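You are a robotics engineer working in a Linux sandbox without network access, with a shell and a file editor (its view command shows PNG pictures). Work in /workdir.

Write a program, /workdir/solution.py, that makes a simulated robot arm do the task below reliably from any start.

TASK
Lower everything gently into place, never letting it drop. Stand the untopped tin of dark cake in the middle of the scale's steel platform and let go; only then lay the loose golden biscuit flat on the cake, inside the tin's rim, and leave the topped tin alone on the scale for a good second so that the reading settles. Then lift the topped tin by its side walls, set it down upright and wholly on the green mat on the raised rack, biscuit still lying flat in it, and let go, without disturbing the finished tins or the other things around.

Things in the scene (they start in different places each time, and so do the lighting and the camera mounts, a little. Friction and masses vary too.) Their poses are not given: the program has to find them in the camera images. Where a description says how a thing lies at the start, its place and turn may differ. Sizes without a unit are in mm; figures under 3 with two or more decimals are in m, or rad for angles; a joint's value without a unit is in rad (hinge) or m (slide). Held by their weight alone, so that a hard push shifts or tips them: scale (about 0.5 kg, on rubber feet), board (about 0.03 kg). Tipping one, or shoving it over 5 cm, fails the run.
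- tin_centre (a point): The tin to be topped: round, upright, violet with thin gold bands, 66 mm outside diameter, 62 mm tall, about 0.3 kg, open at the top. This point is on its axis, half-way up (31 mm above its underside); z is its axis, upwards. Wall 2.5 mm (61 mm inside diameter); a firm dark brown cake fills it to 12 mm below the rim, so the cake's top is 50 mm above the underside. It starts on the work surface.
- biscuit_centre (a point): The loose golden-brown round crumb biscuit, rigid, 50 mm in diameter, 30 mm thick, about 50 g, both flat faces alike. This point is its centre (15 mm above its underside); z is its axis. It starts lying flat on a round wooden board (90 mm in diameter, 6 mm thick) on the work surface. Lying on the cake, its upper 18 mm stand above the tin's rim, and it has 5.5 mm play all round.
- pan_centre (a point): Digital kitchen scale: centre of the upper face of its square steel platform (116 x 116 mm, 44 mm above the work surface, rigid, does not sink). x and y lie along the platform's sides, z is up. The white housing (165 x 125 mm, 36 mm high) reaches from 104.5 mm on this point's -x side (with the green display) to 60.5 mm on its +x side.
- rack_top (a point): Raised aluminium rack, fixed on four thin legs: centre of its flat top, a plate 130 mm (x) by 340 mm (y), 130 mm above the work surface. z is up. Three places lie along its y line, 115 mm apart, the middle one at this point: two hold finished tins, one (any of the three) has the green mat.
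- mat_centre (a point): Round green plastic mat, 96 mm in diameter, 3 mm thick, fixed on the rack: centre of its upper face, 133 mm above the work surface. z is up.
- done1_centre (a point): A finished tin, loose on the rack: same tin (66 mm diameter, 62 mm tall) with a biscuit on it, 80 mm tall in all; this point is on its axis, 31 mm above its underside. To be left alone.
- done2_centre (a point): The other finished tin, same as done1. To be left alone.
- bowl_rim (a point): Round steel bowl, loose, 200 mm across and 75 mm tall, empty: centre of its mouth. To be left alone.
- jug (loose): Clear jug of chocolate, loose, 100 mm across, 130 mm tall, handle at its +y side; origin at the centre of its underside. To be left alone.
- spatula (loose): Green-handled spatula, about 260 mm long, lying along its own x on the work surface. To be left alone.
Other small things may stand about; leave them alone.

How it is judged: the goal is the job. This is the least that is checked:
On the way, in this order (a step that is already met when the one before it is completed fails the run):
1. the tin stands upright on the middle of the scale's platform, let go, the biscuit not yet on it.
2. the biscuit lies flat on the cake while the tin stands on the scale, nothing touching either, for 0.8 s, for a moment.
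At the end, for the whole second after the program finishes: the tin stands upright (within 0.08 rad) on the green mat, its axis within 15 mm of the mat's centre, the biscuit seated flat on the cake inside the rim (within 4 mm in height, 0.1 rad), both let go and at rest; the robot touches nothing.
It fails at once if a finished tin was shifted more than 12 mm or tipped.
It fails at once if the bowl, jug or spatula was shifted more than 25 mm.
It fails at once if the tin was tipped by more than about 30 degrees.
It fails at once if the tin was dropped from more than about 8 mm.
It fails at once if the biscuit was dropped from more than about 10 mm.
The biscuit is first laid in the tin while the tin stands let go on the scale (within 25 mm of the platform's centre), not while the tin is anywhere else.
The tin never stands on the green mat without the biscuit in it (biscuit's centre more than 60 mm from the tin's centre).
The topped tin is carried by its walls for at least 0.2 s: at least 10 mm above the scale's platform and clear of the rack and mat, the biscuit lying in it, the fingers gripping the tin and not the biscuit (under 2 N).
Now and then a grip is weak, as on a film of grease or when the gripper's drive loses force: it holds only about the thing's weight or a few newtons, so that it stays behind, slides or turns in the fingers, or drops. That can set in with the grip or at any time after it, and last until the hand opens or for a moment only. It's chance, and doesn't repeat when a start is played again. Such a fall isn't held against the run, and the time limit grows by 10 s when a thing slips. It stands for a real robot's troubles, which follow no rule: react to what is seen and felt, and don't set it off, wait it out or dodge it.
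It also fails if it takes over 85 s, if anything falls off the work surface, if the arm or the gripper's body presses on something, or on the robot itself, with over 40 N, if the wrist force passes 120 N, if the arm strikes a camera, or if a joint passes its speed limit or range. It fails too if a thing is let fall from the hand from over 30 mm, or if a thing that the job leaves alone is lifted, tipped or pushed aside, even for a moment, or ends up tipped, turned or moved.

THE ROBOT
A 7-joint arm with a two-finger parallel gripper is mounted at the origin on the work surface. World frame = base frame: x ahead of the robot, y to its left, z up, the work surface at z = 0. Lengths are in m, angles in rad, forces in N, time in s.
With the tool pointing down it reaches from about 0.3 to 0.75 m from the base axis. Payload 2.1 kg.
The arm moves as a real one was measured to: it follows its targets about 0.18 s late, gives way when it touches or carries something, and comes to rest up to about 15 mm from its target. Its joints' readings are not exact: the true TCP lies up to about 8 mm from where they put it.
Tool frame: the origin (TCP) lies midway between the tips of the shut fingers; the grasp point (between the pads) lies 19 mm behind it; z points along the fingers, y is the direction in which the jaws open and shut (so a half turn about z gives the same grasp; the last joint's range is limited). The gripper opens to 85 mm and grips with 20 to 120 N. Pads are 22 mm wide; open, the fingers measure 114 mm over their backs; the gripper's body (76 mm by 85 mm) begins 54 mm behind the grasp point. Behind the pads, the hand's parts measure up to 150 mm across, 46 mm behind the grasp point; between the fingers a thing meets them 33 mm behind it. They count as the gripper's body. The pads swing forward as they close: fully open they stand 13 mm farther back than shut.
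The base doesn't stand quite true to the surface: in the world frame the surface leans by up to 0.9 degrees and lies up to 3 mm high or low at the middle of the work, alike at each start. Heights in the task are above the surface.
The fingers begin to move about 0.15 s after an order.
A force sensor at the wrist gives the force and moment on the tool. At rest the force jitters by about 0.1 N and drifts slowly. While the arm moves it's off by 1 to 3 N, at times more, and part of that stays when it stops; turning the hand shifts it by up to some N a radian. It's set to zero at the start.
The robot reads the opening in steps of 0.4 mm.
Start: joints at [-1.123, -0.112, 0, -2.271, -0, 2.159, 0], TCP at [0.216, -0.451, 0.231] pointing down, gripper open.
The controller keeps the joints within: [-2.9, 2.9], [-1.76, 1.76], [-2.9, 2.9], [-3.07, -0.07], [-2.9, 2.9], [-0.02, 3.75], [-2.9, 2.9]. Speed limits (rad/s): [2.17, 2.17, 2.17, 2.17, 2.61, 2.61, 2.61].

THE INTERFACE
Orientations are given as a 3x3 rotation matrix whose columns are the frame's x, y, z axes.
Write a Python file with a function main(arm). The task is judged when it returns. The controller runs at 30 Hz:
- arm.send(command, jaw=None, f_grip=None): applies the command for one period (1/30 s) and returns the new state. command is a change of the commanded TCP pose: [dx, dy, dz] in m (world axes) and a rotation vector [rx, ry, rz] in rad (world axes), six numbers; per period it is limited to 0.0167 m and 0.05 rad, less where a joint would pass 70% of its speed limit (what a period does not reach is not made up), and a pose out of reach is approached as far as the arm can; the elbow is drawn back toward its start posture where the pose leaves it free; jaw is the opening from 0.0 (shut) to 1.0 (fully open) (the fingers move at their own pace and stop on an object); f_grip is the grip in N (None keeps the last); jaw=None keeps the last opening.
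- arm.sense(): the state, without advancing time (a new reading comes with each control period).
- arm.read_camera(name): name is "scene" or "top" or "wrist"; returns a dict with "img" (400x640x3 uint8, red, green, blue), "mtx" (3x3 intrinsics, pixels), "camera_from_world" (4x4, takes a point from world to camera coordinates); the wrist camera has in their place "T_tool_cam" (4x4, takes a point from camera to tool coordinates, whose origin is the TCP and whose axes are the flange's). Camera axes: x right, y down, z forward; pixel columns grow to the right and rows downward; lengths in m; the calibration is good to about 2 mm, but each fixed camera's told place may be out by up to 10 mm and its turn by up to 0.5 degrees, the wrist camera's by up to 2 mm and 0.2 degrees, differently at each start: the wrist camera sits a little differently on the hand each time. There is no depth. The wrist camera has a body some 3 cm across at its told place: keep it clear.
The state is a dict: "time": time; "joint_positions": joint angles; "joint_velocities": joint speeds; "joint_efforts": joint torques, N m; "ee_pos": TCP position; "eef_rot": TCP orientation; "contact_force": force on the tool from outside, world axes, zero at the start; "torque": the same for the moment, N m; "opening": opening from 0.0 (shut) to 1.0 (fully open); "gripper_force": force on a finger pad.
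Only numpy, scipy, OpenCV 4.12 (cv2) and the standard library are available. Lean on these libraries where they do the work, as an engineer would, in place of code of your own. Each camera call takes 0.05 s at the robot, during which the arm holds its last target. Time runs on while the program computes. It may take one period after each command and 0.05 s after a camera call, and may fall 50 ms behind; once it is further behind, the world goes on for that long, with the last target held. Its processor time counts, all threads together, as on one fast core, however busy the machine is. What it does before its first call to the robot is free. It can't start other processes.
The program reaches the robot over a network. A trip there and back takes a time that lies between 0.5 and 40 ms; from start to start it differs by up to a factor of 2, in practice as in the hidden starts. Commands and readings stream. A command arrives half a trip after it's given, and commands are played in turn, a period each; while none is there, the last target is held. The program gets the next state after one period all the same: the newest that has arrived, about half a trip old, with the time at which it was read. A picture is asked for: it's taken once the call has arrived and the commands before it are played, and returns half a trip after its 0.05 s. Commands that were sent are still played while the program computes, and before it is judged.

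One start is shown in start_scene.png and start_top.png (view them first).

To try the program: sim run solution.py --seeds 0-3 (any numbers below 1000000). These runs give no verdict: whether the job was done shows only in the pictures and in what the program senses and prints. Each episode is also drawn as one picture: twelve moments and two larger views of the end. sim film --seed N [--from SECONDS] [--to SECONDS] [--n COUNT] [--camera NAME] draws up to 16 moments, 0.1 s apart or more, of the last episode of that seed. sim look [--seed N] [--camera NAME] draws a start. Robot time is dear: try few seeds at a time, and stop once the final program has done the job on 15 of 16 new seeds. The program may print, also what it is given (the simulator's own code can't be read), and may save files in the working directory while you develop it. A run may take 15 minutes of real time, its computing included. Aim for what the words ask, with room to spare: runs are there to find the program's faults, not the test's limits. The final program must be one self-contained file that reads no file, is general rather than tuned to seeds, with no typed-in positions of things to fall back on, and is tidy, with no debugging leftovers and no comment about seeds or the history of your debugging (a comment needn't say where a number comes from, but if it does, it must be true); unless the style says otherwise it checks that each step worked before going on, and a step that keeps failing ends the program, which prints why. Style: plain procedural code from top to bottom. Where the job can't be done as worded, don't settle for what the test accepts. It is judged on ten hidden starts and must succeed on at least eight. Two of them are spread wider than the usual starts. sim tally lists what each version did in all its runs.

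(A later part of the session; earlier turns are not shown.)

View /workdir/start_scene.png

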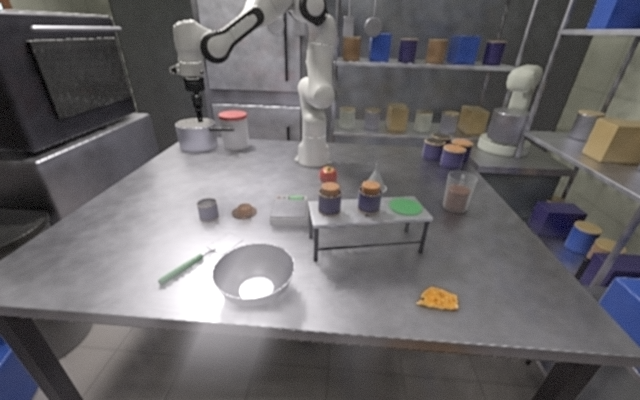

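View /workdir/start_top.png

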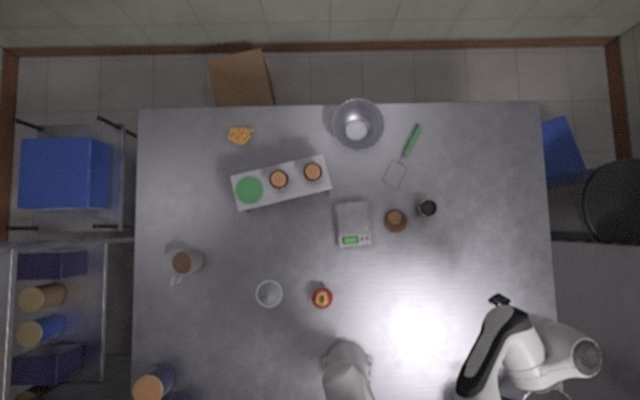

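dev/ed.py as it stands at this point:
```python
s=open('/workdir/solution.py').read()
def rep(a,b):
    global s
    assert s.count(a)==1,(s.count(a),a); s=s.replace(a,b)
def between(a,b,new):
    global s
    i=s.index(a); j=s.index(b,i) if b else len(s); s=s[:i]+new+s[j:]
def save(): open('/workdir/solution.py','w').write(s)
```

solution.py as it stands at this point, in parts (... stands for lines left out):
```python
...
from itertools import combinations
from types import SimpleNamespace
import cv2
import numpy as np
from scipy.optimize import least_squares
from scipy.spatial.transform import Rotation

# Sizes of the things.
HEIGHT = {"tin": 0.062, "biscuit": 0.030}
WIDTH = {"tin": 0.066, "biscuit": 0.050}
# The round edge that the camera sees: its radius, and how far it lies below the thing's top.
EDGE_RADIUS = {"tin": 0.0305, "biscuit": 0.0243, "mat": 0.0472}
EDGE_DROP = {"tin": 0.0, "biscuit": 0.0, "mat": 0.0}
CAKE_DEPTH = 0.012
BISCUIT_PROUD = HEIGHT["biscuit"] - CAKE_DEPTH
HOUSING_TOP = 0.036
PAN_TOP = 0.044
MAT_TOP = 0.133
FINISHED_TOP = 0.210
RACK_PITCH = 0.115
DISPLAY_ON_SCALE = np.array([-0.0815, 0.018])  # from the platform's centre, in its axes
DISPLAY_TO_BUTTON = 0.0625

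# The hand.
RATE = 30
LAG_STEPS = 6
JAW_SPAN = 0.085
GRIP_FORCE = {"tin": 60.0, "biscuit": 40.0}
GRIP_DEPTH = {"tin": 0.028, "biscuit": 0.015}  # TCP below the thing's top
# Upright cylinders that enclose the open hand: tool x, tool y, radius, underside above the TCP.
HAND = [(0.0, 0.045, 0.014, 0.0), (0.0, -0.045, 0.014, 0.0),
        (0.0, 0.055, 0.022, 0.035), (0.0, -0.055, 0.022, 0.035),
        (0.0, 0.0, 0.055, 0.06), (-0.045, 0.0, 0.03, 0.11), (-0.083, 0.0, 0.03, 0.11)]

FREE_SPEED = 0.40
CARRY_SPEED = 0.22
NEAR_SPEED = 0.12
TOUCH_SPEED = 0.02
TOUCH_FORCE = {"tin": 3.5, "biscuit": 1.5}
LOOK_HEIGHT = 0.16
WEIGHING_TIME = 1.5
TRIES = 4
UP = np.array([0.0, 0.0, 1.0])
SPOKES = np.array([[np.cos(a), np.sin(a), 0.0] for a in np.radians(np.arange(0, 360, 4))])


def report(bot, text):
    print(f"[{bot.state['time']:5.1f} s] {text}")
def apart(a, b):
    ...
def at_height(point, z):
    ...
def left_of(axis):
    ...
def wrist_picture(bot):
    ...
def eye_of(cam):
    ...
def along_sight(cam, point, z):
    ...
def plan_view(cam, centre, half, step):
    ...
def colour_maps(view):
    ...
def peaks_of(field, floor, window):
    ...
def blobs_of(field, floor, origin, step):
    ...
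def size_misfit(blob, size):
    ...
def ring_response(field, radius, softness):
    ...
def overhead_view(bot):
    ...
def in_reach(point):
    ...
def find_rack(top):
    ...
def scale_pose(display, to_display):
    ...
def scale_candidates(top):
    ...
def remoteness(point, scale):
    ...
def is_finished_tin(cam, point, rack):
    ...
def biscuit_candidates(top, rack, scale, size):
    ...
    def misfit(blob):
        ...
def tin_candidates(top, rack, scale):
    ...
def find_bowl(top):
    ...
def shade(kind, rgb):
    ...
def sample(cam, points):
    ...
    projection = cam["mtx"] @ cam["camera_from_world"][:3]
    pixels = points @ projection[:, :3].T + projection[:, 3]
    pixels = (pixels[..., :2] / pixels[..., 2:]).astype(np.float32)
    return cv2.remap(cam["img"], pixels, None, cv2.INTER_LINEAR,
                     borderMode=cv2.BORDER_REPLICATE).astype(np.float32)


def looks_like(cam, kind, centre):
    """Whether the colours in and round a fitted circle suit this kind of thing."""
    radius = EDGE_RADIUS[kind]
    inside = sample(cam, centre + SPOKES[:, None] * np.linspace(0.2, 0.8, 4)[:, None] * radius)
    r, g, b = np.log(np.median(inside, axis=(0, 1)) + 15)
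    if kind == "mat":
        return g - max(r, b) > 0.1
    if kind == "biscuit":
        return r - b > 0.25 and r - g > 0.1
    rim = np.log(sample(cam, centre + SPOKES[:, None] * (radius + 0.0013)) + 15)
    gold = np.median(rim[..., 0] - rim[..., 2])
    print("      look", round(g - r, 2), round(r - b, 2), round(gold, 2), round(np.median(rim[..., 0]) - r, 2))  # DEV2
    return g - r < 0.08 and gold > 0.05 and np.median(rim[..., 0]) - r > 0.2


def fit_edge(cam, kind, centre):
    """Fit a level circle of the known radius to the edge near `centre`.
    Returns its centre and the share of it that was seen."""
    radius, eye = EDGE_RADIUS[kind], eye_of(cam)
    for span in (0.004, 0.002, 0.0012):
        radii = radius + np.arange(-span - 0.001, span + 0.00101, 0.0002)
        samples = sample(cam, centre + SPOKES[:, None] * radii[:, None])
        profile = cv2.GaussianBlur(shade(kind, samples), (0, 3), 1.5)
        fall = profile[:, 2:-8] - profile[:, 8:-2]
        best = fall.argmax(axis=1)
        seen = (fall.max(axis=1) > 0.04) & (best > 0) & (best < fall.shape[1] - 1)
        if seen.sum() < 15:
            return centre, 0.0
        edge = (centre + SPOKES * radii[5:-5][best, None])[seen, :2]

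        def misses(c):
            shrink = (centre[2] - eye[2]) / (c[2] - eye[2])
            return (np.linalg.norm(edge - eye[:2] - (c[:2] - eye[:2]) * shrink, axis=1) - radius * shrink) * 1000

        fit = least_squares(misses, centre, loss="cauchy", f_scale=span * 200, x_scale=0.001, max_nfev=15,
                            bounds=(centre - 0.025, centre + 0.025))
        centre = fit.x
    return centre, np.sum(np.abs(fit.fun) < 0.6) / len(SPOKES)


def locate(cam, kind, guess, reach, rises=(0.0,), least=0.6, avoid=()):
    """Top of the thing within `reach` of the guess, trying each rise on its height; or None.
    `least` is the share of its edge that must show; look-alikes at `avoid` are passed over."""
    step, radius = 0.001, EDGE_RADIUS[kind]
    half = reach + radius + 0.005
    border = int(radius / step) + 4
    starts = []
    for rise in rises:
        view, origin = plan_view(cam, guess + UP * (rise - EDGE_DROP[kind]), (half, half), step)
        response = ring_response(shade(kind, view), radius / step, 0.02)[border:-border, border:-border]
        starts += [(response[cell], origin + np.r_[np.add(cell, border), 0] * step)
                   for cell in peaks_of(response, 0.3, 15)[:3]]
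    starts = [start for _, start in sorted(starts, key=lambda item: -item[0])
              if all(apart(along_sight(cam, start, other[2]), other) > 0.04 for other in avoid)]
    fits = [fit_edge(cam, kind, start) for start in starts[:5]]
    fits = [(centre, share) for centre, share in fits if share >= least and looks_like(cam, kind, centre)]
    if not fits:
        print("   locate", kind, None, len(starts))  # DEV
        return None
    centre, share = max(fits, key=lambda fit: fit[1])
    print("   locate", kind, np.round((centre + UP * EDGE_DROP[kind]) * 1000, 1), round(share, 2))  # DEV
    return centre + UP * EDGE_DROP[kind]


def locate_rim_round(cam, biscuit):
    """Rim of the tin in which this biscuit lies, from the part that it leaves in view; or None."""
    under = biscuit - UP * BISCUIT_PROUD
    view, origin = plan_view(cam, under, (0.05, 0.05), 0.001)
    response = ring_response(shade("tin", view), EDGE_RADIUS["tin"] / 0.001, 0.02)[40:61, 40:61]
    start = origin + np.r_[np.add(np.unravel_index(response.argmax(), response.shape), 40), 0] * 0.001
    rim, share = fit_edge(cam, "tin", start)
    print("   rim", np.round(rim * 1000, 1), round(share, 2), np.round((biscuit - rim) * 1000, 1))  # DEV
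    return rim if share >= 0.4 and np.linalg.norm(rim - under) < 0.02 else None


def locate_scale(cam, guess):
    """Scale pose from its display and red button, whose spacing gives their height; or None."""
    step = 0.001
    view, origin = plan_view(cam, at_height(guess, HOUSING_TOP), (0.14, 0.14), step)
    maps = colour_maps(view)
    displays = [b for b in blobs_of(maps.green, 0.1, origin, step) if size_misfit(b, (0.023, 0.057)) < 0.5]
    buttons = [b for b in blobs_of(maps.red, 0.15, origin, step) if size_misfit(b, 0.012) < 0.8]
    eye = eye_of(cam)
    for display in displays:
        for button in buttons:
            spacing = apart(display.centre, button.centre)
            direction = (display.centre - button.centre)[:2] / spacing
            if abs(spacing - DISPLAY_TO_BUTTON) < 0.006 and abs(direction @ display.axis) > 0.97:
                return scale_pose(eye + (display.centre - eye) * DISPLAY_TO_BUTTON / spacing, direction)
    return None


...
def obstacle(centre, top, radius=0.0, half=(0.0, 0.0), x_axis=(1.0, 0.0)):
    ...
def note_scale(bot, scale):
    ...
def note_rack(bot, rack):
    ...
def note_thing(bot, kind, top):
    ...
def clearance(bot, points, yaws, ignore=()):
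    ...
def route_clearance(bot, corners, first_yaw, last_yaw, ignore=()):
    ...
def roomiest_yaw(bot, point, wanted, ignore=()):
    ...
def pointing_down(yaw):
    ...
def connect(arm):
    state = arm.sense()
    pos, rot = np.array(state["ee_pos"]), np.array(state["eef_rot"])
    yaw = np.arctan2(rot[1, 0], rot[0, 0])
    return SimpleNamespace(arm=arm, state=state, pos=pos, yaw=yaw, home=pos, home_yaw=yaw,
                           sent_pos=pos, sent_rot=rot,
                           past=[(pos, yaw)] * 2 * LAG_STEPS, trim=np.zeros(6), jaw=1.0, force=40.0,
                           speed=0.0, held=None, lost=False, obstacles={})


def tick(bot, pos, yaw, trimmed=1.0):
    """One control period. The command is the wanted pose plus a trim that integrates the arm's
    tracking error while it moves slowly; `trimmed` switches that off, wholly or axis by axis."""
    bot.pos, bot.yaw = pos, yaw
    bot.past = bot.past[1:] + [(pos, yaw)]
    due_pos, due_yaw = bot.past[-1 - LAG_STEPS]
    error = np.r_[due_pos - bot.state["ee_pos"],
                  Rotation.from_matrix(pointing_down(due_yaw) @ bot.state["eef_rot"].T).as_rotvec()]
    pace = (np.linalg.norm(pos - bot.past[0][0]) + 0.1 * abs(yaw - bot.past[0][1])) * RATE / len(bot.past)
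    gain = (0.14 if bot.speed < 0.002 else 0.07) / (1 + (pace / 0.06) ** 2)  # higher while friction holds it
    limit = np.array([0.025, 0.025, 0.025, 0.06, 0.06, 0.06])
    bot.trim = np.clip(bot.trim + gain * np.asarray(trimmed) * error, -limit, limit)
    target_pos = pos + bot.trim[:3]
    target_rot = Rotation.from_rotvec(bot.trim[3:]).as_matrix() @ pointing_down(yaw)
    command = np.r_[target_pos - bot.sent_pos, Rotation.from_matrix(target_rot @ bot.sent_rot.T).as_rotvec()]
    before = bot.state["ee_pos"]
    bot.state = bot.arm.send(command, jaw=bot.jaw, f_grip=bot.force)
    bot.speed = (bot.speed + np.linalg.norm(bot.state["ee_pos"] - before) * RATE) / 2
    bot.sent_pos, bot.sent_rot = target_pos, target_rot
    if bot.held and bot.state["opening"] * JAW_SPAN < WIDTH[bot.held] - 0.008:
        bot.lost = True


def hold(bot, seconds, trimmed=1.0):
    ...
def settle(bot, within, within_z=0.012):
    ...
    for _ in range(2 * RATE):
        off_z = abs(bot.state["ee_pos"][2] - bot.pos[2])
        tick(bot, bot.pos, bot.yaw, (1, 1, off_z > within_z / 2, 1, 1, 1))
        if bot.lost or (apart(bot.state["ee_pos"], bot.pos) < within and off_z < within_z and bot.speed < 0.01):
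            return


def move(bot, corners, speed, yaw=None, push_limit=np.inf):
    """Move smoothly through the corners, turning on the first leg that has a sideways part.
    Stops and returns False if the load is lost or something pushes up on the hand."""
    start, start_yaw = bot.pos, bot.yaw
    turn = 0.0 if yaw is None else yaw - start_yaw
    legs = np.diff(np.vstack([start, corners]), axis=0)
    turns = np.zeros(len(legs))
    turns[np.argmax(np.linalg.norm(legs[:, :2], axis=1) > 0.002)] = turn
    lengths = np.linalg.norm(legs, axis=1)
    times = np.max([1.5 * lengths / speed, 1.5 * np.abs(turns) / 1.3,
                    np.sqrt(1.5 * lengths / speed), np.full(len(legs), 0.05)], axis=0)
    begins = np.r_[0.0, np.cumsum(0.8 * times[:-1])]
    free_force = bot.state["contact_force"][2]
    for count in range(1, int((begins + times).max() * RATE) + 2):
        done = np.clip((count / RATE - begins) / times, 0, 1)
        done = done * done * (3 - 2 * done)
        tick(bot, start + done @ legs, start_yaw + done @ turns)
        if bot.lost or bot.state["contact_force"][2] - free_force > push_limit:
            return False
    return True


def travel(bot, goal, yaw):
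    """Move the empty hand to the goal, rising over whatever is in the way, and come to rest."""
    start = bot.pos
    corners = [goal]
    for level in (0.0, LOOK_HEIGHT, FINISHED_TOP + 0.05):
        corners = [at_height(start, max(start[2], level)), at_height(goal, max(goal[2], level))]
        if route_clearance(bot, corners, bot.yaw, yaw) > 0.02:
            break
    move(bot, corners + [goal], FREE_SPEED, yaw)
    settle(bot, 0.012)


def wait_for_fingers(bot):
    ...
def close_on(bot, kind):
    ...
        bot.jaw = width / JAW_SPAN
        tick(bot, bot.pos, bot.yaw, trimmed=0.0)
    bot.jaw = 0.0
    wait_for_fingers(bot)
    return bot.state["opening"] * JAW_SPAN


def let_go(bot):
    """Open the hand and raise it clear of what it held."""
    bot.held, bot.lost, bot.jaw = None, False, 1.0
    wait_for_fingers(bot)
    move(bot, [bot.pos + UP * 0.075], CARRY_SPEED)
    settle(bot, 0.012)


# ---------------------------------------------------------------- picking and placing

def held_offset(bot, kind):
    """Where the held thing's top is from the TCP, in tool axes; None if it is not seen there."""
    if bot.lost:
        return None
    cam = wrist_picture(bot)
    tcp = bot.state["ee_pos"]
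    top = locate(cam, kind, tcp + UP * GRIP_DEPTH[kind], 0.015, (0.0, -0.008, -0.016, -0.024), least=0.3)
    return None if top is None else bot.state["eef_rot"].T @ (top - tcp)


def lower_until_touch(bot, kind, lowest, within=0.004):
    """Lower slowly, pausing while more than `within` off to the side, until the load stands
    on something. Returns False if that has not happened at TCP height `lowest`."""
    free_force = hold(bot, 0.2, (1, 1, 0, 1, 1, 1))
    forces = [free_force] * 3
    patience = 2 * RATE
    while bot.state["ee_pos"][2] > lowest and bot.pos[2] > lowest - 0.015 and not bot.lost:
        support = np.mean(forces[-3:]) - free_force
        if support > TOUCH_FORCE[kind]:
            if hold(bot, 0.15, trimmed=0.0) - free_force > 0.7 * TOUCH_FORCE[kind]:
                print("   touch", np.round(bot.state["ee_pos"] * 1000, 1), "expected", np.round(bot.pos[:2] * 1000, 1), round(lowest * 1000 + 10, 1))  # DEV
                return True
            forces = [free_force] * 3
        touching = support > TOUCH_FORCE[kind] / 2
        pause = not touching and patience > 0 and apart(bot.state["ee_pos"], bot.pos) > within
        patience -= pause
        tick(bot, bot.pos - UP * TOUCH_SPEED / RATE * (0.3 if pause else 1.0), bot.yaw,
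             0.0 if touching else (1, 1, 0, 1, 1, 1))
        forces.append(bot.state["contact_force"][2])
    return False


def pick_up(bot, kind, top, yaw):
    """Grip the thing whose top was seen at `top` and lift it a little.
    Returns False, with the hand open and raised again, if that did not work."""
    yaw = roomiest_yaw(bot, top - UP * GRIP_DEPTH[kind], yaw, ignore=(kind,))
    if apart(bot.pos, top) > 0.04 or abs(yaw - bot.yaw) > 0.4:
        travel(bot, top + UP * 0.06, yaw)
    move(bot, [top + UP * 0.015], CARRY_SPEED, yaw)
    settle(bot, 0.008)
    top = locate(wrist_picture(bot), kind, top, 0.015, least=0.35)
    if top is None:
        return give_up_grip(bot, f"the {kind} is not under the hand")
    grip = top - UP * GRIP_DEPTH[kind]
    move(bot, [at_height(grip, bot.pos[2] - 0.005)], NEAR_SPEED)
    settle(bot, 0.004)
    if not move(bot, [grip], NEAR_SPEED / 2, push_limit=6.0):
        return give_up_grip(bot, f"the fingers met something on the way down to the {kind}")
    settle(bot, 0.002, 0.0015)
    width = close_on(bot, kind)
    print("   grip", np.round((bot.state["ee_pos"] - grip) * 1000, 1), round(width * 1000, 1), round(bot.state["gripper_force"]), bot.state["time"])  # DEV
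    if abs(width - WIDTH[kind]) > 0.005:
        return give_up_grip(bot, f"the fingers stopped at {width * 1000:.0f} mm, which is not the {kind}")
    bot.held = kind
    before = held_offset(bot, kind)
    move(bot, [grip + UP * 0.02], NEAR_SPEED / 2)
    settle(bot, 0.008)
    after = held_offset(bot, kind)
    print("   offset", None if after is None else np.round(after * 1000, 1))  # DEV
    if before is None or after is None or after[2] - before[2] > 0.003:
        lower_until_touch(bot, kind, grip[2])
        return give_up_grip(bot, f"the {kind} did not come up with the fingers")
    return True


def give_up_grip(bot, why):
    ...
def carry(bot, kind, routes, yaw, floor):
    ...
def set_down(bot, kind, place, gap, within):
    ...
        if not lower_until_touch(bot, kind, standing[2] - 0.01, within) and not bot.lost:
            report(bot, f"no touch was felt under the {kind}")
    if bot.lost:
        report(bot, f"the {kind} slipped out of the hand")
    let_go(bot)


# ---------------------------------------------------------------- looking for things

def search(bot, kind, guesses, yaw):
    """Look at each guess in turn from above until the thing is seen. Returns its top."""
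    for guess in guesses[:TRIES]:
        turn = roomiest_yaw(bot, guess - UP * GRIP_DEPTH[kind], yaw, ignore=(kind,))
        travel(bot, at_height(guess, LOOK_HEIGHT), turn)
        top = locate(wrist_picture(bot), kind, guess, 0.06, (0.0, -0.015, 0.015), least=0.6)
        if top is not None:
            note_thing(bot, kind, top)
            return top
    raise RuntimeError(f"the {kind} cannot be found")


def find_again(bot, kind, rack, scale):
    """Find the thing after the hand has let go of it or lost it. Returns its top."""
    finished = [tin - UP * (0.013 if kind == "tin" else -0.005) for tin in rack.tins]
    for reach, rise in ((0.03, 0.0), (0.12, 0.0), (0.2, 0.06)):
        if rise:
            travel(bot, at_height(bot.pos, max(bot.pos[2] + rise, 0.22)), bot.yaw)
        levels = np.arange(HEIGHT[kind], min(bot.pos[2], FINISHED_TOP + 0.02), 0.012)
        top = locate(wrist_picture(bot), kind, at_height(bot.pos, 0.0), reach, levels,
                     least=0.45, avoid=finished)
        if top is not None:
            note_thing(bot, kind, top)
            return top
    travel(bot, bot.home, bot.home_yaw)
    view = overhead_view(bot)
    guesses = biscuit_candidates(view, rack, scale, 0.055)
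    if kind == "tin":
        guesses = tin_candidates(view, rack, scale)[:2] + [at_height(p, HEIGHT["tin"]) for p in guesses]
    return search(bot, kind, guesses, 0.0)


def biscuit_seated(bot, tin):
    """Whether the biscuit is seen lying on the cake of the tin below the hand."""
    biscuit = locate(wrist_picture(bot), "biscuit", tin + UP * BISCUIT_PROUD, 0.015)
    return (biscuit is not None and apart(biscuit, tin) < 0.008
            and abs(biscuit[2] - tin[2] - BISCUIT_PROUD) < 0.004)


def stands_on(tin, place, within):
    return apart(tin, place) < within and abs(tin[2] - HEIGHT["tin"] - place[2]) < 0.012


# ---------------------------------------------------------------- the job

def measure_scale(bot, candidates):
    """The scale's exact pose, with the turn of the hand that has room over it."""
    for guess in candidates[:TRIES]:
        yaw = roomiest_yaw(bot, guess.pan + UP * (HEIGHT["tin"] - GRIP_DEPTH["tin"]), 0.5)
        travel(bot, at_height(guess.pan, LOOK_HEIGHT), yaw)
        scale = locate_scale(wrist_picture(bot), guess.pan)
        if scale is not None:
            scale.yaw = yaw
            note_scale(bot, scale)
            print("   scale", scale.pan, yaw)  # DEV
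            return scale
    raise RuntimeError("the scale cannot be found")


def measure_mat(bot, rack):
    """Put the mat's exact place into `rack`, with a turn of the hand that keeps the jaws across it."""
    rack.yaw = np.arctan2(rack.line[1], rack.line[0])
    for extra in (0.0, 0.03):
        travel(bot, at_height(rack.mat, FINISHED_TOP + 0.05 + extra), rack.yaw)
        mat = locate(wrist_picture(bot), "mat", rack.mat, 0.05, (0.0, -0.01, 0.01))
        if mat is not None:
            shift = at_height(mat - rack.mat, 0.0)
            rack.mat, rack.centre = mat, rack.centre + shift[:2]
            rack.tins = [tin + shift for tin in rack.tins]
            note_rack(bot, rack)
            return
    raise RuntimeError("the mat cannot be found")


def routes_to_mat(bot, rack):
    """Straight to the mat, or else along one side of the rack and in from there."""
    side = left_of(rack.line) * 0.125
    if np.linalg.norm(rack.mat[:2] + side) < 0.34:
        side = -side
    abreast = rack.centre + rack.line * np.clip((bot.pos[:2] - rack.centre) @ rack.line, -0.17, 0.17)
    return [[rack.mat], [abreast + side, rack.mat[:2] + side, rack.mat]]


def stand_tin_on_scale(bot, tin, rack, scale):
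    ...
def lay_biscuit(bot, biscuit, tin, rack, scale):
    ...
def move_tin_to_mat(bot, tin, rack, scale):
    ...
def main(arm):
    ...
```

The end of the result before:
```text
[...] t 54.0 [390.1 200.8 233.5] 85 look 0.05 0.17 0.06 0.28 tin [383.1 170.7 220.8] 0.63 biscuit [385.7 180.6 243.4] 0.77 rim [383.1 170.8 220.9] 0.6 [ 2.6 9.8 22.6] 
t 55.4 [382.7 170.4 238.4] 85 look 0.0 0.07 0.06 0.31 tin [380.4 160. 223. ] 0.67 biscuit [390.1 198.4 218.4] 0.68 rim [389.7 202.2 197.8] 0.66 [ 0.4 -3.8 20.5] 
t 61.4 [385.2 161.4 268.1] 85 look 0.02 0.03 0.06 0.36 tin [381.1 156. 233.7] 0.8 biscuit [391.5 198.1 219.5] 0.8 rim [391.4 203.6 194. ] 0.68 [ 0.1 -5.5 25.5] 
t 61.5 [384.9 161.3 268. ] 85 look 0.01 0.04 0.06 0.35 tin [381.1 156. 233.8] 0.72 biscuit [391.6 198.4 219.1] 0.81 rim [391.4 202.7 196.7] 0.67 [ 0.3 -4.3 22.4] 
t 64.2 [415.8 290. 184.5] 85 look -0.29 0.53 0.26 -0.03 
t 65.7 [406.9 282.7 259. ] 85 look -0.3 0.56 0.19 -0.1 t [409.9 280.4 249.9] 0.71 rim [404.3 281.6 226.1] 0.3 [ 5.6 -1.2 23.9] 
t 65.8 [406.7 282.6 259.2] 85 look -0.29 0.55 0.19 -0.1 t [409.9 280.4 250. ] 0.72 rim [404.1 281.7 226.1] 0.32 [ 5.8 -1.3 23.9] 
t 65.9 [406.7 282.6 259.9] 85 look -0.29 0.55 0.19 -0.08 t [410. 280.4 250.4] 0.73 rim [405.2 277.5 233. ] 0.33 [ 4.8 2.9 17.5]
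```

```bash
cd /workdir/dev; python3 - <<'E'
from ed import *
between("# The round edge that","CAKE_DEPTH =",'EDGE_RADIUS = {"tin": 0.0305, "biscuit": 0.0243, "mat": 0.0472}  # of the edge the camera sees\n')
between("def looks_like","def fit_edge",'''def looks_like(cam, kind, centre):
    """Whether the colours in and round a fitted circle suit this kind of thing."""
    radius = EDGE_RADIUS[kind]
    inside = sample(cam, centre + SPOKES[:, None] * np.linspace(0.2, 0.8, 4)[:, None] * radius)
    r, g, b = np.log(np.median(inside, axis=(0, 1)) + 15)
    golden = r - b > 0.25 and r - g > 0.1
    if kind == "mat":
        return g - max(r, b) > 0.1
    if kind == "biscuit":
        return golden
    rim = np.log(sample(cam, centre + SPOKES[:, None] * (radius + 0.0013)) + 15)
    dark = g < r + 0.03 and np.median(rim[..., 0]) > r + 0.2
    return np.median(rim[..., 0] - rim[..., 2]) > 0.04 and (dark or golden)


''')
between("def locate(cam","def locate_scale",'''def locate(cam, kind, guess, reach, rises=(0.0,), least=0.6, avoid=()):
    """Top of the thing within `reach` of the guess, trying each rise on its height; or None.
    `least` is the share of its edge that must show; look-alikes at `avoid` are passed over."""
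    step, radius = 0.001, EDGE_RADIUS[kind]
    half = reach + radius + 0.005
    border = int(radius / step) + 4
    peaks = []
    for rise in rises:
        view, origin = plan_view(cam, guess + UP * rise, (half, half), step)
        response = ring_response(shade(kind, view), radius / step, 0.02)[border:-border, border:-border]
        peaks += [(response[cell], origin + np.r_[np.add(cell, border), 0] * step)
                  for cell in peaks_of(response, 0.15, 9)[:3]]
    starts = [start for _, start in sorted(peaks, key=lambda peak: -peak[0])
              if all(apart(along_sight(cam, start, other[2]), other) > 0.04 for other in avoid)]
    best, best_share = None, least
    for start in [guess] + starts[:6]:
        centre, share = fit_edge(cam, kind, start)
        plausible = (apart(centre, guess) < 1.4 * reach + 0.004
                     and np.abs(centre[2] - guess[2] - np.array(rises)).min() < 0.01)
        if share > best_share and plausible and looks_like(cam, kind, centre):
            best, best_share = centre, share
    print("   locate", kind, None if best is None else np.round(best * 1000, 1), round(best_share, 2))  # DEV
    return best


''')
rep("speed=0.0, held=None, lost=False,","speed=0.0, held=None, lost=False, weak=False,")
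rep('''        bot.lost = True
''','''        bot.lost = True
    if bot.held and bot.state["gripper_force"] < GRIP_FORCE[bot.held] / 2:
        bot.weak, bot.force = True, HARD_GRIP_FORCE
''')
rep('GRIP_DEPTH = {','HARD_GRIP_FORCE = 100.0\nGRIP_DEPTH = {')
rep('''def move(bot, corners, speed, yaw=None, push_limit=np.inf):
    """Move smoothly through the corners, turning on the first leg that has a sideways part.
    Stops and returns False if the load is lost or something pushes up on the hand."""''','''def move(bot, corners, speed, yaw=None, push_limit=15.0, lifting=False):
    """Move smoothly through the corners, turning on the first leg that has a sideways part.
    Stops and returns False if the load is lost, if something pushes up on the hand,
    or if the grip weakens while `lifting` and still over the starting place."""''')
rep('''> push_limit:
            return False
''','''> push_limit:
            return False
        if lifting and bot.weak and apart(bot.pos, start) < 0.01:
            return False
''')
rep('''    move(bot, corners + [goal], FREE_SPEED, yaw)
''','''    if not move(bot, corners + [goal], FREE_SPEED, yaw):
        raise RuntimeError("the hand met something on its way")
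''')
between("def let_go","# ---------------------------------------------------------------- picking",'''def let_go(bot, kind):
    """Open the hand and raise it just clear of the thing."""
    bot.held, bot.lost, bot.weak, bot.jaw = None, False, False, 1.0
    wait_for_fingers(bot)
    move(bot, [bot.pos + UP * (GRIP_DEPTH[kind] + HOVER)], CARRY_SPEED)
    settle(bot, 0.012)


''')
rep("LOOK_HEIGHT = 0.16\n","LOOK_HEIGHT = 0.16\nHOVER = 0.022  # of the TCP over a thing's top for a close look, and of a load over its goal\n")
between("def held_offset","def lower_until",'''def held_offset(bot, kind, last):
    """Where the held thing's top is from the TCP, in tool axes, given where it last was;
    None if it is not seen in the hand."""
    if bot.lost:
        return None
    cam = wrist_picture(bot)
    tcp, axes = bot.state["ee_pos"], bot.state["eef_rot"]
    top = locate(cam, kind, tcp + axes @ last, 0.006, (0.0, -0.007, -0.014), least=0.45)
    return None if top is None else axes.T @ (top - tcp)


''')
rep("round(lowest * 1000 + 10, 1)","round(lowest * 1000 + 25, 1)")
between("def pick_up","# ---------------------------------------------------------------- looking for",'''def grip(bot, kind, top, yaw):
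    """Close the hand on the thing whose top was seen at `top`.
    Returns its offset in the hand, or None, with the hand open and raised again, if that failed."""
    yaw = roomiest_yaw(bot, top - UP * GRIP_DEPTH[kind], yaw, ignore=(kind,))
    if clearance(bot, top - UP * GRIP_DEPTH[kind], yaw, ignore=(kind,)) < -0.015:
        raise RuntimeError(f"there is no room for the hand round the {kind}")
    if apart(bot.pos, top) > 0.03 or abs(yaw - bot.yaw) > 0.4:
        travel(bot, top + UP * 0.06, yaw)
    move(bot, [top + UP * HOVER], CARRY_SPEED, yaw)
    settle(bot, 0.008)
    top = locate(wrist_picture(bot), kind, top, 0.012, least=0.45)
    if top is None:
        return abandon(bot, kind, f"the {kind} is not seen under the hand")
    goal = top - UP * GRIP_DEPTH[kind]
    move(bot, [top + UP * 0.01], NEAR_SPEED)
    settle(bot, 0.004)
    if not move(bot, [goal], NEAR_SPEED / 2, push_limit=6.0):
        return abandon(bot, kind, f"the fingers met something on the way down to the {kind}")
    settle(bot, 0.002, 0.0015)
    width = close_on(bot, kind)
    print("   grip", np.round((bot.state["ee_pos"] - goal) * 1000, 1), round(width * 1000, 1), round(bot.state["gripper_force"]), bot.state["time"], "room", round(clearance(bot, goal, yaw, (kind,)), 3))  # DEV
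    if abs(width - WIDTH[kind]) > 0.006:
        return abandon(bot, kind, f"the fingers stopped at {width * 1000:.0f} mm, which is not the {kind}")
    if bot.state["gripper_force"] < GRIP_FORCE[kind] / 2:
        return abandon(bot, kind, f"the grip on the {kind} is weak")
    bot.held = kind
    expected = bot.state["eef_rot"].T @ (top - bot.state["ee_pos"])
    offset = held_offset(bot, kind, expected)
    return expected if offset is None else offset


def abandon(bot, kind, why):
    report(bot, why)
    let_go(bot, kind)


def carrying_route(bot, kind, routes, yaw, floor):
    """The corners of the first route that has room, as low as it can be above `floor`."""
    hang = HEIGHT[kind] - GRIP_DEPTH[kind]
    lowest = max(floor + HOVER + hang, bot.pos[2])
    options = [[at_height(point, max(level, lowest)) for point in [bot.pos] + route]
               for level in (lowest, 0.13 + hang, FINISHED_TOP + 0.03 + hang) for route in routes]
    gaps = [min(route_clearance(bot, corners, bot.yaw, yaw, ignore=(kind,)), 0.008) for corners in options]
    return options[int(np.argmax(gaps))]


def set_down(bot, kind, place, offset, within):
    """Line the load up over `place`, to `within` sideways, lower it until it stands there, and let go."""
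    for _ in range(TRIES):
        settle(bot, 0.01)
        seen = held_offset(bot, kind, offset)
        print("   offset", None if seen is None else np.round(seen * 1000, 1), "weak" if bot.weak else "")  # DEV
        offset = offset if seen is None else seen
        standing = place + UP * HEIGHT[kind] - pointing_down(bot.yaw) @ offset
        gap = 0.014 + (CAKE_DEPTH if kind == "biscuit" else 0.0)
        move(bot, [at_height(standing, min(bot.pos[2], standing[2] + gap))], NEAR_SPEED / 2, push_limit=6.0)
        settle(bot, 1.5 * within)
        touched = not bot.lost and lower_until_touch(bot, kind, standing[2] - 0.025, within)
        if bot.lost:
            return abandon(bot, kind, f"the {kind} slipped out of the hand")
        if not touched:
            raise RuntimeError(f"nothing was felt under the {kind}, so it is not let go")
        if kind == "tin" or bot.state["ee_pos"][2] < standing[2] + 0.008:
            return let_go(bot, kind)
        report(bot, "the biscuit came down on the rim")
        move(bot, [standing + UP * (CAKE_DEPTH + HOVER)], NEAR_SPEED)
        settle(bot, 0.004)
        cam = wrist_picture(bot)
        rim = locate(cam, "tin", place + UP * CAKE_DEPTH, 0.015, least=0.25)
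        if rim is not None:
            place = along_sight(cam, rim, place[2] + CAKE_DEPTH) - UP * CAKE_DEPTH
    raise RuntimeError("the biscuit keeps coming down on the rim")


def transfer(bot, kind, top, grip_yaw, place, place_yaw, routes):
    """One try at moving the thing seen at `top` onto `place`. It ends with the hand open
    above where the thing was let go or lost."""
    offset = grip(bot, kind, top, grip_yaw)
    if offset is None:
        return
    home = bot.pos
    move(bot, [home + UP * 0.016], NEAR_SPEED / 2, lifting=True)
    settle(bot, 0.008)
    lifted = None if bot.weak else held_offset(bot, kind, offset)
    firm = lifted is not None and lifted[2] - offset[2] < 0.004
    floor = place[2] + (CAKE_DEPTH if kind == "biscuit" else 0.0)
    if firm and move(bot, carrying_route(bot, kind, routes, place_yaw, floor), CARRY_SPEED, place_yaw, lifting=True):
        set_down(bot, kind, place, lifted, 0.003 if kind == "tin" else 0.0015)
    elif bot.lost:
        abandon(bot, kind, f"the {kind} slipped out of the hand")
    elif apart(bot.pos, home) < 0.02:
        report(bot, f"the grip on the {kind} does not hold; putting it back")
        move(bot, [at_height(home, min(bot.pos[2], home[2] + HOVER))], NEAR_SPEED, push_limit=4.0)
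        lower_until_touch(bot, kind, home[2] - 0.004)
        let_go(bot, kind)
    else:
        raise RuntimeError(f"the {kind} met something on its way")


''')
between("def search","# ---------------------------------------------------------------- the job",'''def search(bot, kind, guesses, yaw):
    """Look at each guess in turn from above until the thing is seen. Returns its top."""
    for guess in guesses[:TRIES]:
        turn = roomiest_yaw(bot, guess - UP * GRIP_DEPTH[kind], yaw, ignore=(kind,))
        travel(bot, at_height(guess, LOOK_HEIGHT), turn)
        top = locate(wrist_picture(bot), kind, guess, 0.07, (0.0, -0.012, 0.012))
        if top is not None:
            note_thing(bot, kind, top)
            return top
    raise RuntimeError(f"the {kind} cannot be found")


def spot_below(bot, kind, topped, floors, reach, rack):
    """Top of the thing if it stands on one of these floors within `reach` of the hand; or None.
    A topped tin is found by its biscuit first."""
    cam = wrist_picture(bot)
    sought = "biscuit" if topped else kind
    tall = HEIGHT[kind] + (BISCUIT_PROUD if topped else 0.0)
    levels = [floor + tall + error for floor in floors for error in (-0.007, 0.0, 0.007)
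              if floor + tall < bot.pos[2] + 0.02]
    if not levels:
        return None
    top = locate(cam, sought, at_height(bot.pos, 0.0), reach, levels, least=0.55, avoid=rack.tins)
    if top is not None and topped:
        top = locate(cam, "tin", top - UP * BISCUIT_PROUD, 0.008, least=0.45)
    return top


def find_again(bot, kind, rack, scale, topped=False):
    """Find the thing after the hand has let go of it or lost it. Returns its top."""
    top = locate(wrist_picture(bot), kind, bot.pos - UP * HOVER, 0.012, (0.0, 0.007), least=0.45)
    floors = [0.0, HOUSING_TOP, scale.pan[2]] + ([rack.mat[2]] if topped else [])
    if top is None:
        top = spot_below(bot, kind, topped, floors, 0.1, rack)
    if top is None:
        travel(bot, at_height(bot.pos, max(bot.pos[2] + 0.04, 0.2)), bot.yaw)
        top = spot_below(bot, kind, topped, floors, 0.2, rack)
    if top is None:
        travel(bot, bot.home, bot.home_yaw)
        view = overhead_view(bot)
        if kind == "tin" and not topped:
            guesses = tin_candidates(view, rack, scale)
        else:
            guesses = biscuit_candidates(view, rack, scale, 0.055)
        for guess in guesses[:2]:
            travel(bot, at_height(guess, FINISHED_TOP + 0.05), bot.yaw + 0.5)
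            top = spot_below(bot, kind, topped, floors, 0.1, rack)
            if top is not None:
                break
    if top is None:
        raise RuntimeError(f"the {kind} is not found standing level anywhere")
    note_thing(bot, kind, top + UP * (BISCUIT_PROUD if topped else 0.0))
    return top


def biscuit_over(bot, tin):
    """The biscuit's top if it is seen in or on this tin, else None; and whether it lies flat on the cake."""
    biscuit = locate(wrist_picture(bot), "biscuit", tin + UP * BISCUIT_PROUD, 0.025, (0.0, 0.007, 0.014), least=0.4)
    print("   over", None if biscuit is None else np.round((biscuit - tin) * 1000, 1))  # DEV
    return biscuit, (biscuit is not None and apart(biscuit, tin) < 0.008
                     and abs(biscuit[2] - tin[2] - BISCUIT_PROUD) < 0.0035)


def stands_on(tin, place, within):
    return apart(tin, place) < within and abs(tin[2] - HEIGHT["tin"] - place[2]) < 0.012


''')
between("def routes_to_mat","def main",'''def routes_to_mat(tin, rack):
    """Straight to the mat, or else along one side of the rack and in from there,
    so that the tin need not pass over the finished ones."""
    side = left_of(rack.line) * 0.135
    across, along = (tin[:2] - rack.centre) @ np.array([left_of(rack.line), rack.line]).T
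    if np.linalg.norm(rack.mat[:2] + side) < 0.32 or (across < -0.09 and along > -0.17):
        side = -side
    abreast = rack.centre + rack.line * np.clip(along, -0.17, 0.17)
    return [[rack.mat], [abreast + side, rack.mat[:2] + side, rack.mat]]


def stand_tin_on_scale(bot, tin, rack, scale):
    for _ in range(TRIES):
        transfer(bot, "tin", tin, bot.yaw, scale.pan, scale.yaw, [[scale.pan]])
        tin = find_again(bot, "tin", rack, scale)
        if stands_on(tin, scale.pan, 0.01):
            report(bot, f"the tin stands on the scale, {apart(tin, scale.pan) * 1000:.0f} mm from its middle")
            return tin
    raise RuntimeError("the tin could not be stood on the scale")


def lay_biscuit(bot, biscuit, tin, rack, scale):
    yaw = bot.yaw
    for _ in range(TRIES):
        transfer(bot, "biscuit", biscuit, yaw, tin - UP * CAKE_DEPTH, scale.yaw, [[tin]])
        biscuit = None
        if apart(bot.pos, tin) < 0.08:
            if apart(bot.pos, tin) > 0.015 or bot.pos[2] > tin[2] + 0.05:
                travel(bot, tin + UP * (BISCUIT_PROUD + HOVER), scale.yaw)
            seen = locate(wrist_picture(bot), "tin", tin, 0.01, least=0.45)
            tin = tin if seen is None else seen
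            biscuit, seated = biscuit_over(bot, tin)
            if seated:
                del bot.obstacles["biscuit"]
                note_thing(bot, "tin", tin + UP * BISCUIT_PROUD)
                report(bot, f"the biscuit lies on the cake, {apart(biscuit, tin) * 1000:.0f} mm from its middle")
                return tin
        if biscuit is None:
            biscuit, yaw = find_again(bot, "biscuit", rack, scale), bot.yaw
        else:
            report(bot, "the biscuit lies askew on the tin")
            yaw = yaw - np.pi / 2 if yaw > 0 else yaw + np.pi / 2  # the jaws straighten it one way only
    raise RuntimeError("the biscuit could not be laid flat on the cake")


def move_tin_to_mat(bot, tin, rack, scale):
    yaw = scale.yaw
    for _ in range(TRIES):
        transfer(bot, "tin", tin, yaw, rack.mat, rack.yaw, routes_to_mat(tin, rack))
        tin, yaw = find_again(bot, "tin", rack, scale, topped=True), bot.yaw
        if stands_on(tin, rack.mat, 0.009):
            if not biscuit_over(bot, tin)[1]:
                raise RuntimeError("the tin is on the mat, but the biscuit is not seen flat in it")
            report(bot, f"the topped tin stands on the mat, {apart(tin, rack.mat) * 1000:.0f} mm from its middle")
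            return
    raise RuntimeError("the topped tin could not be stood on the mat")


''')
save()
E
cd ..; cat > dev/replay.py <<'E'
import sys; sys.path.insert(0,'/workdir')
from solution import *
import pickle,glob,time
for f in sys.argv[1:]:
    d=pickle.load(open(f,'rb')); print(f)
    for n,c,s in d['shots']:
        if n!='wrist' or s['opening']>0.9: continue
        bot=SimpleNamespace(arm=SimpleNamespace(read_camera=lambda n:c,sense=lambda:s),lost=False)
        kind='tin' if s['opening']>0.65 else 'biscuit'
        t=time.time();r=held_offset(bot,kind,np.array([0,0,-GRIP_DEPTH[kind]]))
        print('t %.1f'%s['time'],None if r is None else np.round(r*1000,1),round(time.time()-t,3))
        if kind=='biscuit' and s['ee_pos'][2]>0.12:
            print('rim:',end=''); cam=wrist_picture(bot); locate(cam,'tin',at_height(s['ee_pos'],0.109),0.015,least=.25)
E
python3 dev/replay.py data/r_* | awk '{printf "%s ", $0} /^t |^data|^rim/{printf "\n"}'
```

```text
data/r_1799213680166.pk 
   locate tin [ 513.6 -252.6   60.6] 0.94 t 10.5 [ -1.4   0.7 -26.9] 0.039 
   locate tin [ 513.3 -252.5   72.3] 1.0 t 11.7 [ -1.4   0.7 -26.9] 0.033 
   locate tin [627.4 -12.  126.6] 0.9 t 14.9 [ -1.6   0.7 -27. ] 0.03 
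   locate tin [629.  -10.5 113.4] 0.92 t 17.4 [ -1.5   0.7 -26.9] 0.03 
   locate biscuit [ 629.1 -329.7   34.7] 0.83 t 26.6 [ -0.5   0.7 -17. ] 0.039 
   locate biscuit [ 632.1 -331.3   45.7] 0.87 t 27.5 [ -0.6   0.7 -17.1] 0.054 
   locate biscuit [628.8  -9.7 164.5] 0.84 t 30.6 [ -0.9   0.8 -17.5] 0.042 
rim:   locate tin [630.7 -11.6 110.7] 0.64 
   locate biscuit [630.7 -13.6 148.3] 0.87 t 33.1 [ -1.2   1.  -17.8] 0.047 
rim:   locate tin [630.7 -10.9 109. ] 0.64 
   locate tin [630.  -10.8 111.2] 0.62 t 44.9 [ -1.8   0.8 -28. ] 0.039 
   locate tin [629.4 -12.4 122.6] 0.64 t 46.1 [ -1.7   0.7 -28.1] 0.047 
   locate tin [617.9 190.1 218.6] 0.66 t 49.1 [ -1.3   0.6 -27.4] 0.063 
   locate tin [618.9 193.3 207.2] 0.64 t 51.5 [ -1.4   0.5 -27.4] 0.065 
data/r_1799214000494.pk 
   locate tin [ 581.3 -411.2   60.6] 0.94 t 9.7 [ -0.7  -0.6 -28.4] 0.023 
   locate tin [ 581.6 -411.6   78.3] 0.94 t 11.0 [ -0.5  -0.7 -28.1] 0.021 
   locate tin [ 679.4 -120.1  134.8] 0.9 t 14.2 [ -0.7  -0.7 -28.3] 0.028 
   locate biscuit [ 433.2 -342.1   33.3] 0.97 t 24.7 [ -1.6  -0.6 -15.7] 0.04 
   locate biscuit [ 435.7 -343.9   52.8] 0.91 t 25.9 [ -1.6  -0.5 -15.9] 0.032 
   locate biscuit [ 685.5 -124.   164. ] 0.81 t 29.5 [ -1.2  -0.6 -15.5] 0.049 
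rim:   locate tin [ 687.2 -123.1  109.2] 0.66 
   locate tin [ 686.2 -121.9  109.7] 0.67 t 44.9 [  1.1  -0.6 -27.9] 0.024 
   locate tin [ 687.3 -121.6  127.8] 0.66 t 46.2 [  1.1  -0.7 -27.8] 0.04 
   locate tin [494.4 357.6 226.6] 0.64 t 51.9 [  0.8  -0.7 -28.2] 0.036 
data/r_1799214008729.pk 
   locate tin [ 565.1 -272.2   62.2] 1.0 t 9.3 [  0.4  -0.2 -28. ] 0.029 
   locate tin [ 566.  -272.9   80.6] 0.96 t 10.6 [  0.4  -0.2 -28. ] 0.03 
   locate tin [ 612.4 -148.5  136.8] 0.86 t 13.0 [  0.3  -0.3 -27.8] 0.035 
   locate biscuit [ 382.1 -401.    31.2] 0.92 t 23.8 [ -1.4  -0.4 -15. ] 0.027 
   locate biscuit [ 384.7 -403.    50.8] 0.96 t 24.9 [ -1.4  -0.3 -15. ] 0.046 
   locate biscuit [ 379.5 -401.    30.8] 0.91 t 32.5 [ -0.6  -0.3 -13.4] 0.028 
   locate biscuit [ 380.5 -401.6   51. ] 0.92 t 33.6 [ -0.5  -0.3 -13.3] 0.036 
   locate biscuit [ 615.9 -150.2  162.2] 0.88 t 37.2 [ -1.1  -0.5 -14. ] 0.048 
rim:   locate tin [ 618.  -149.8  109.6] 0.66 
   locate tin [ 617.7 -148.8  108.3] 0.63 t 51.1 [ -0.8  -0.2 -28.4] 0.039 
   locate tin [ 616.4 -149.4  127.4] 0.64 t 52.3 [ -0.9  -0.2 -28.5] 0.036 
   locate tin [484.9 146.9 223.9] 0.69 t 57.1 [ -0.8  -0.2 -28.7] 0.031 
data/r_1799214016357.pk 
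   locate tin [ 471.7 -275.2   59.1] 0.91 t 9.1 [ -1.5  -1.1 -28.3] 0.025 
   locate tin [ 472.3 -276.    78.3] 0.91 t 10.4 [ -1.6  -1.1 -28.5] 0.024 
   locate tin [ 676.1 -229.9  133.4] 0.86 t 13.1 [ -1.5  -1.1 -28.3] 0.034 
   locate biscuit [ 542.9 -412.2   33. ] 0.88 t 23.3 [ -1.5  -1.  -13.6] 0.038 
   locate biscuit [ 545.9 -414.2   51.4] 0.88 t 24.5 [ -1.5  -0.9 -13.7] 0.04 
   locate biscuit [ 678.9 -230.2  158.7] 0.84 t 27.4 [ -1.1  -1.  -13.1] 0.051 
rim:   locate tin [ 682.  -230.1  106.8] 0.67 
   locate tin [ 682.3 -230.3  107.1] 0.66 t 44.0 [ -1.1  -1.  -27.9] 0.05 
   locate tin [ 682.5 -230.8  125.4] 0.68 t 45.4 [ -1.1  -1.1 -28. ] 0.054 
   locate tin [387.5 198.  221.8] 0.67 t 49.8 [ -1.1  -1.  -28.2] 0.038
```

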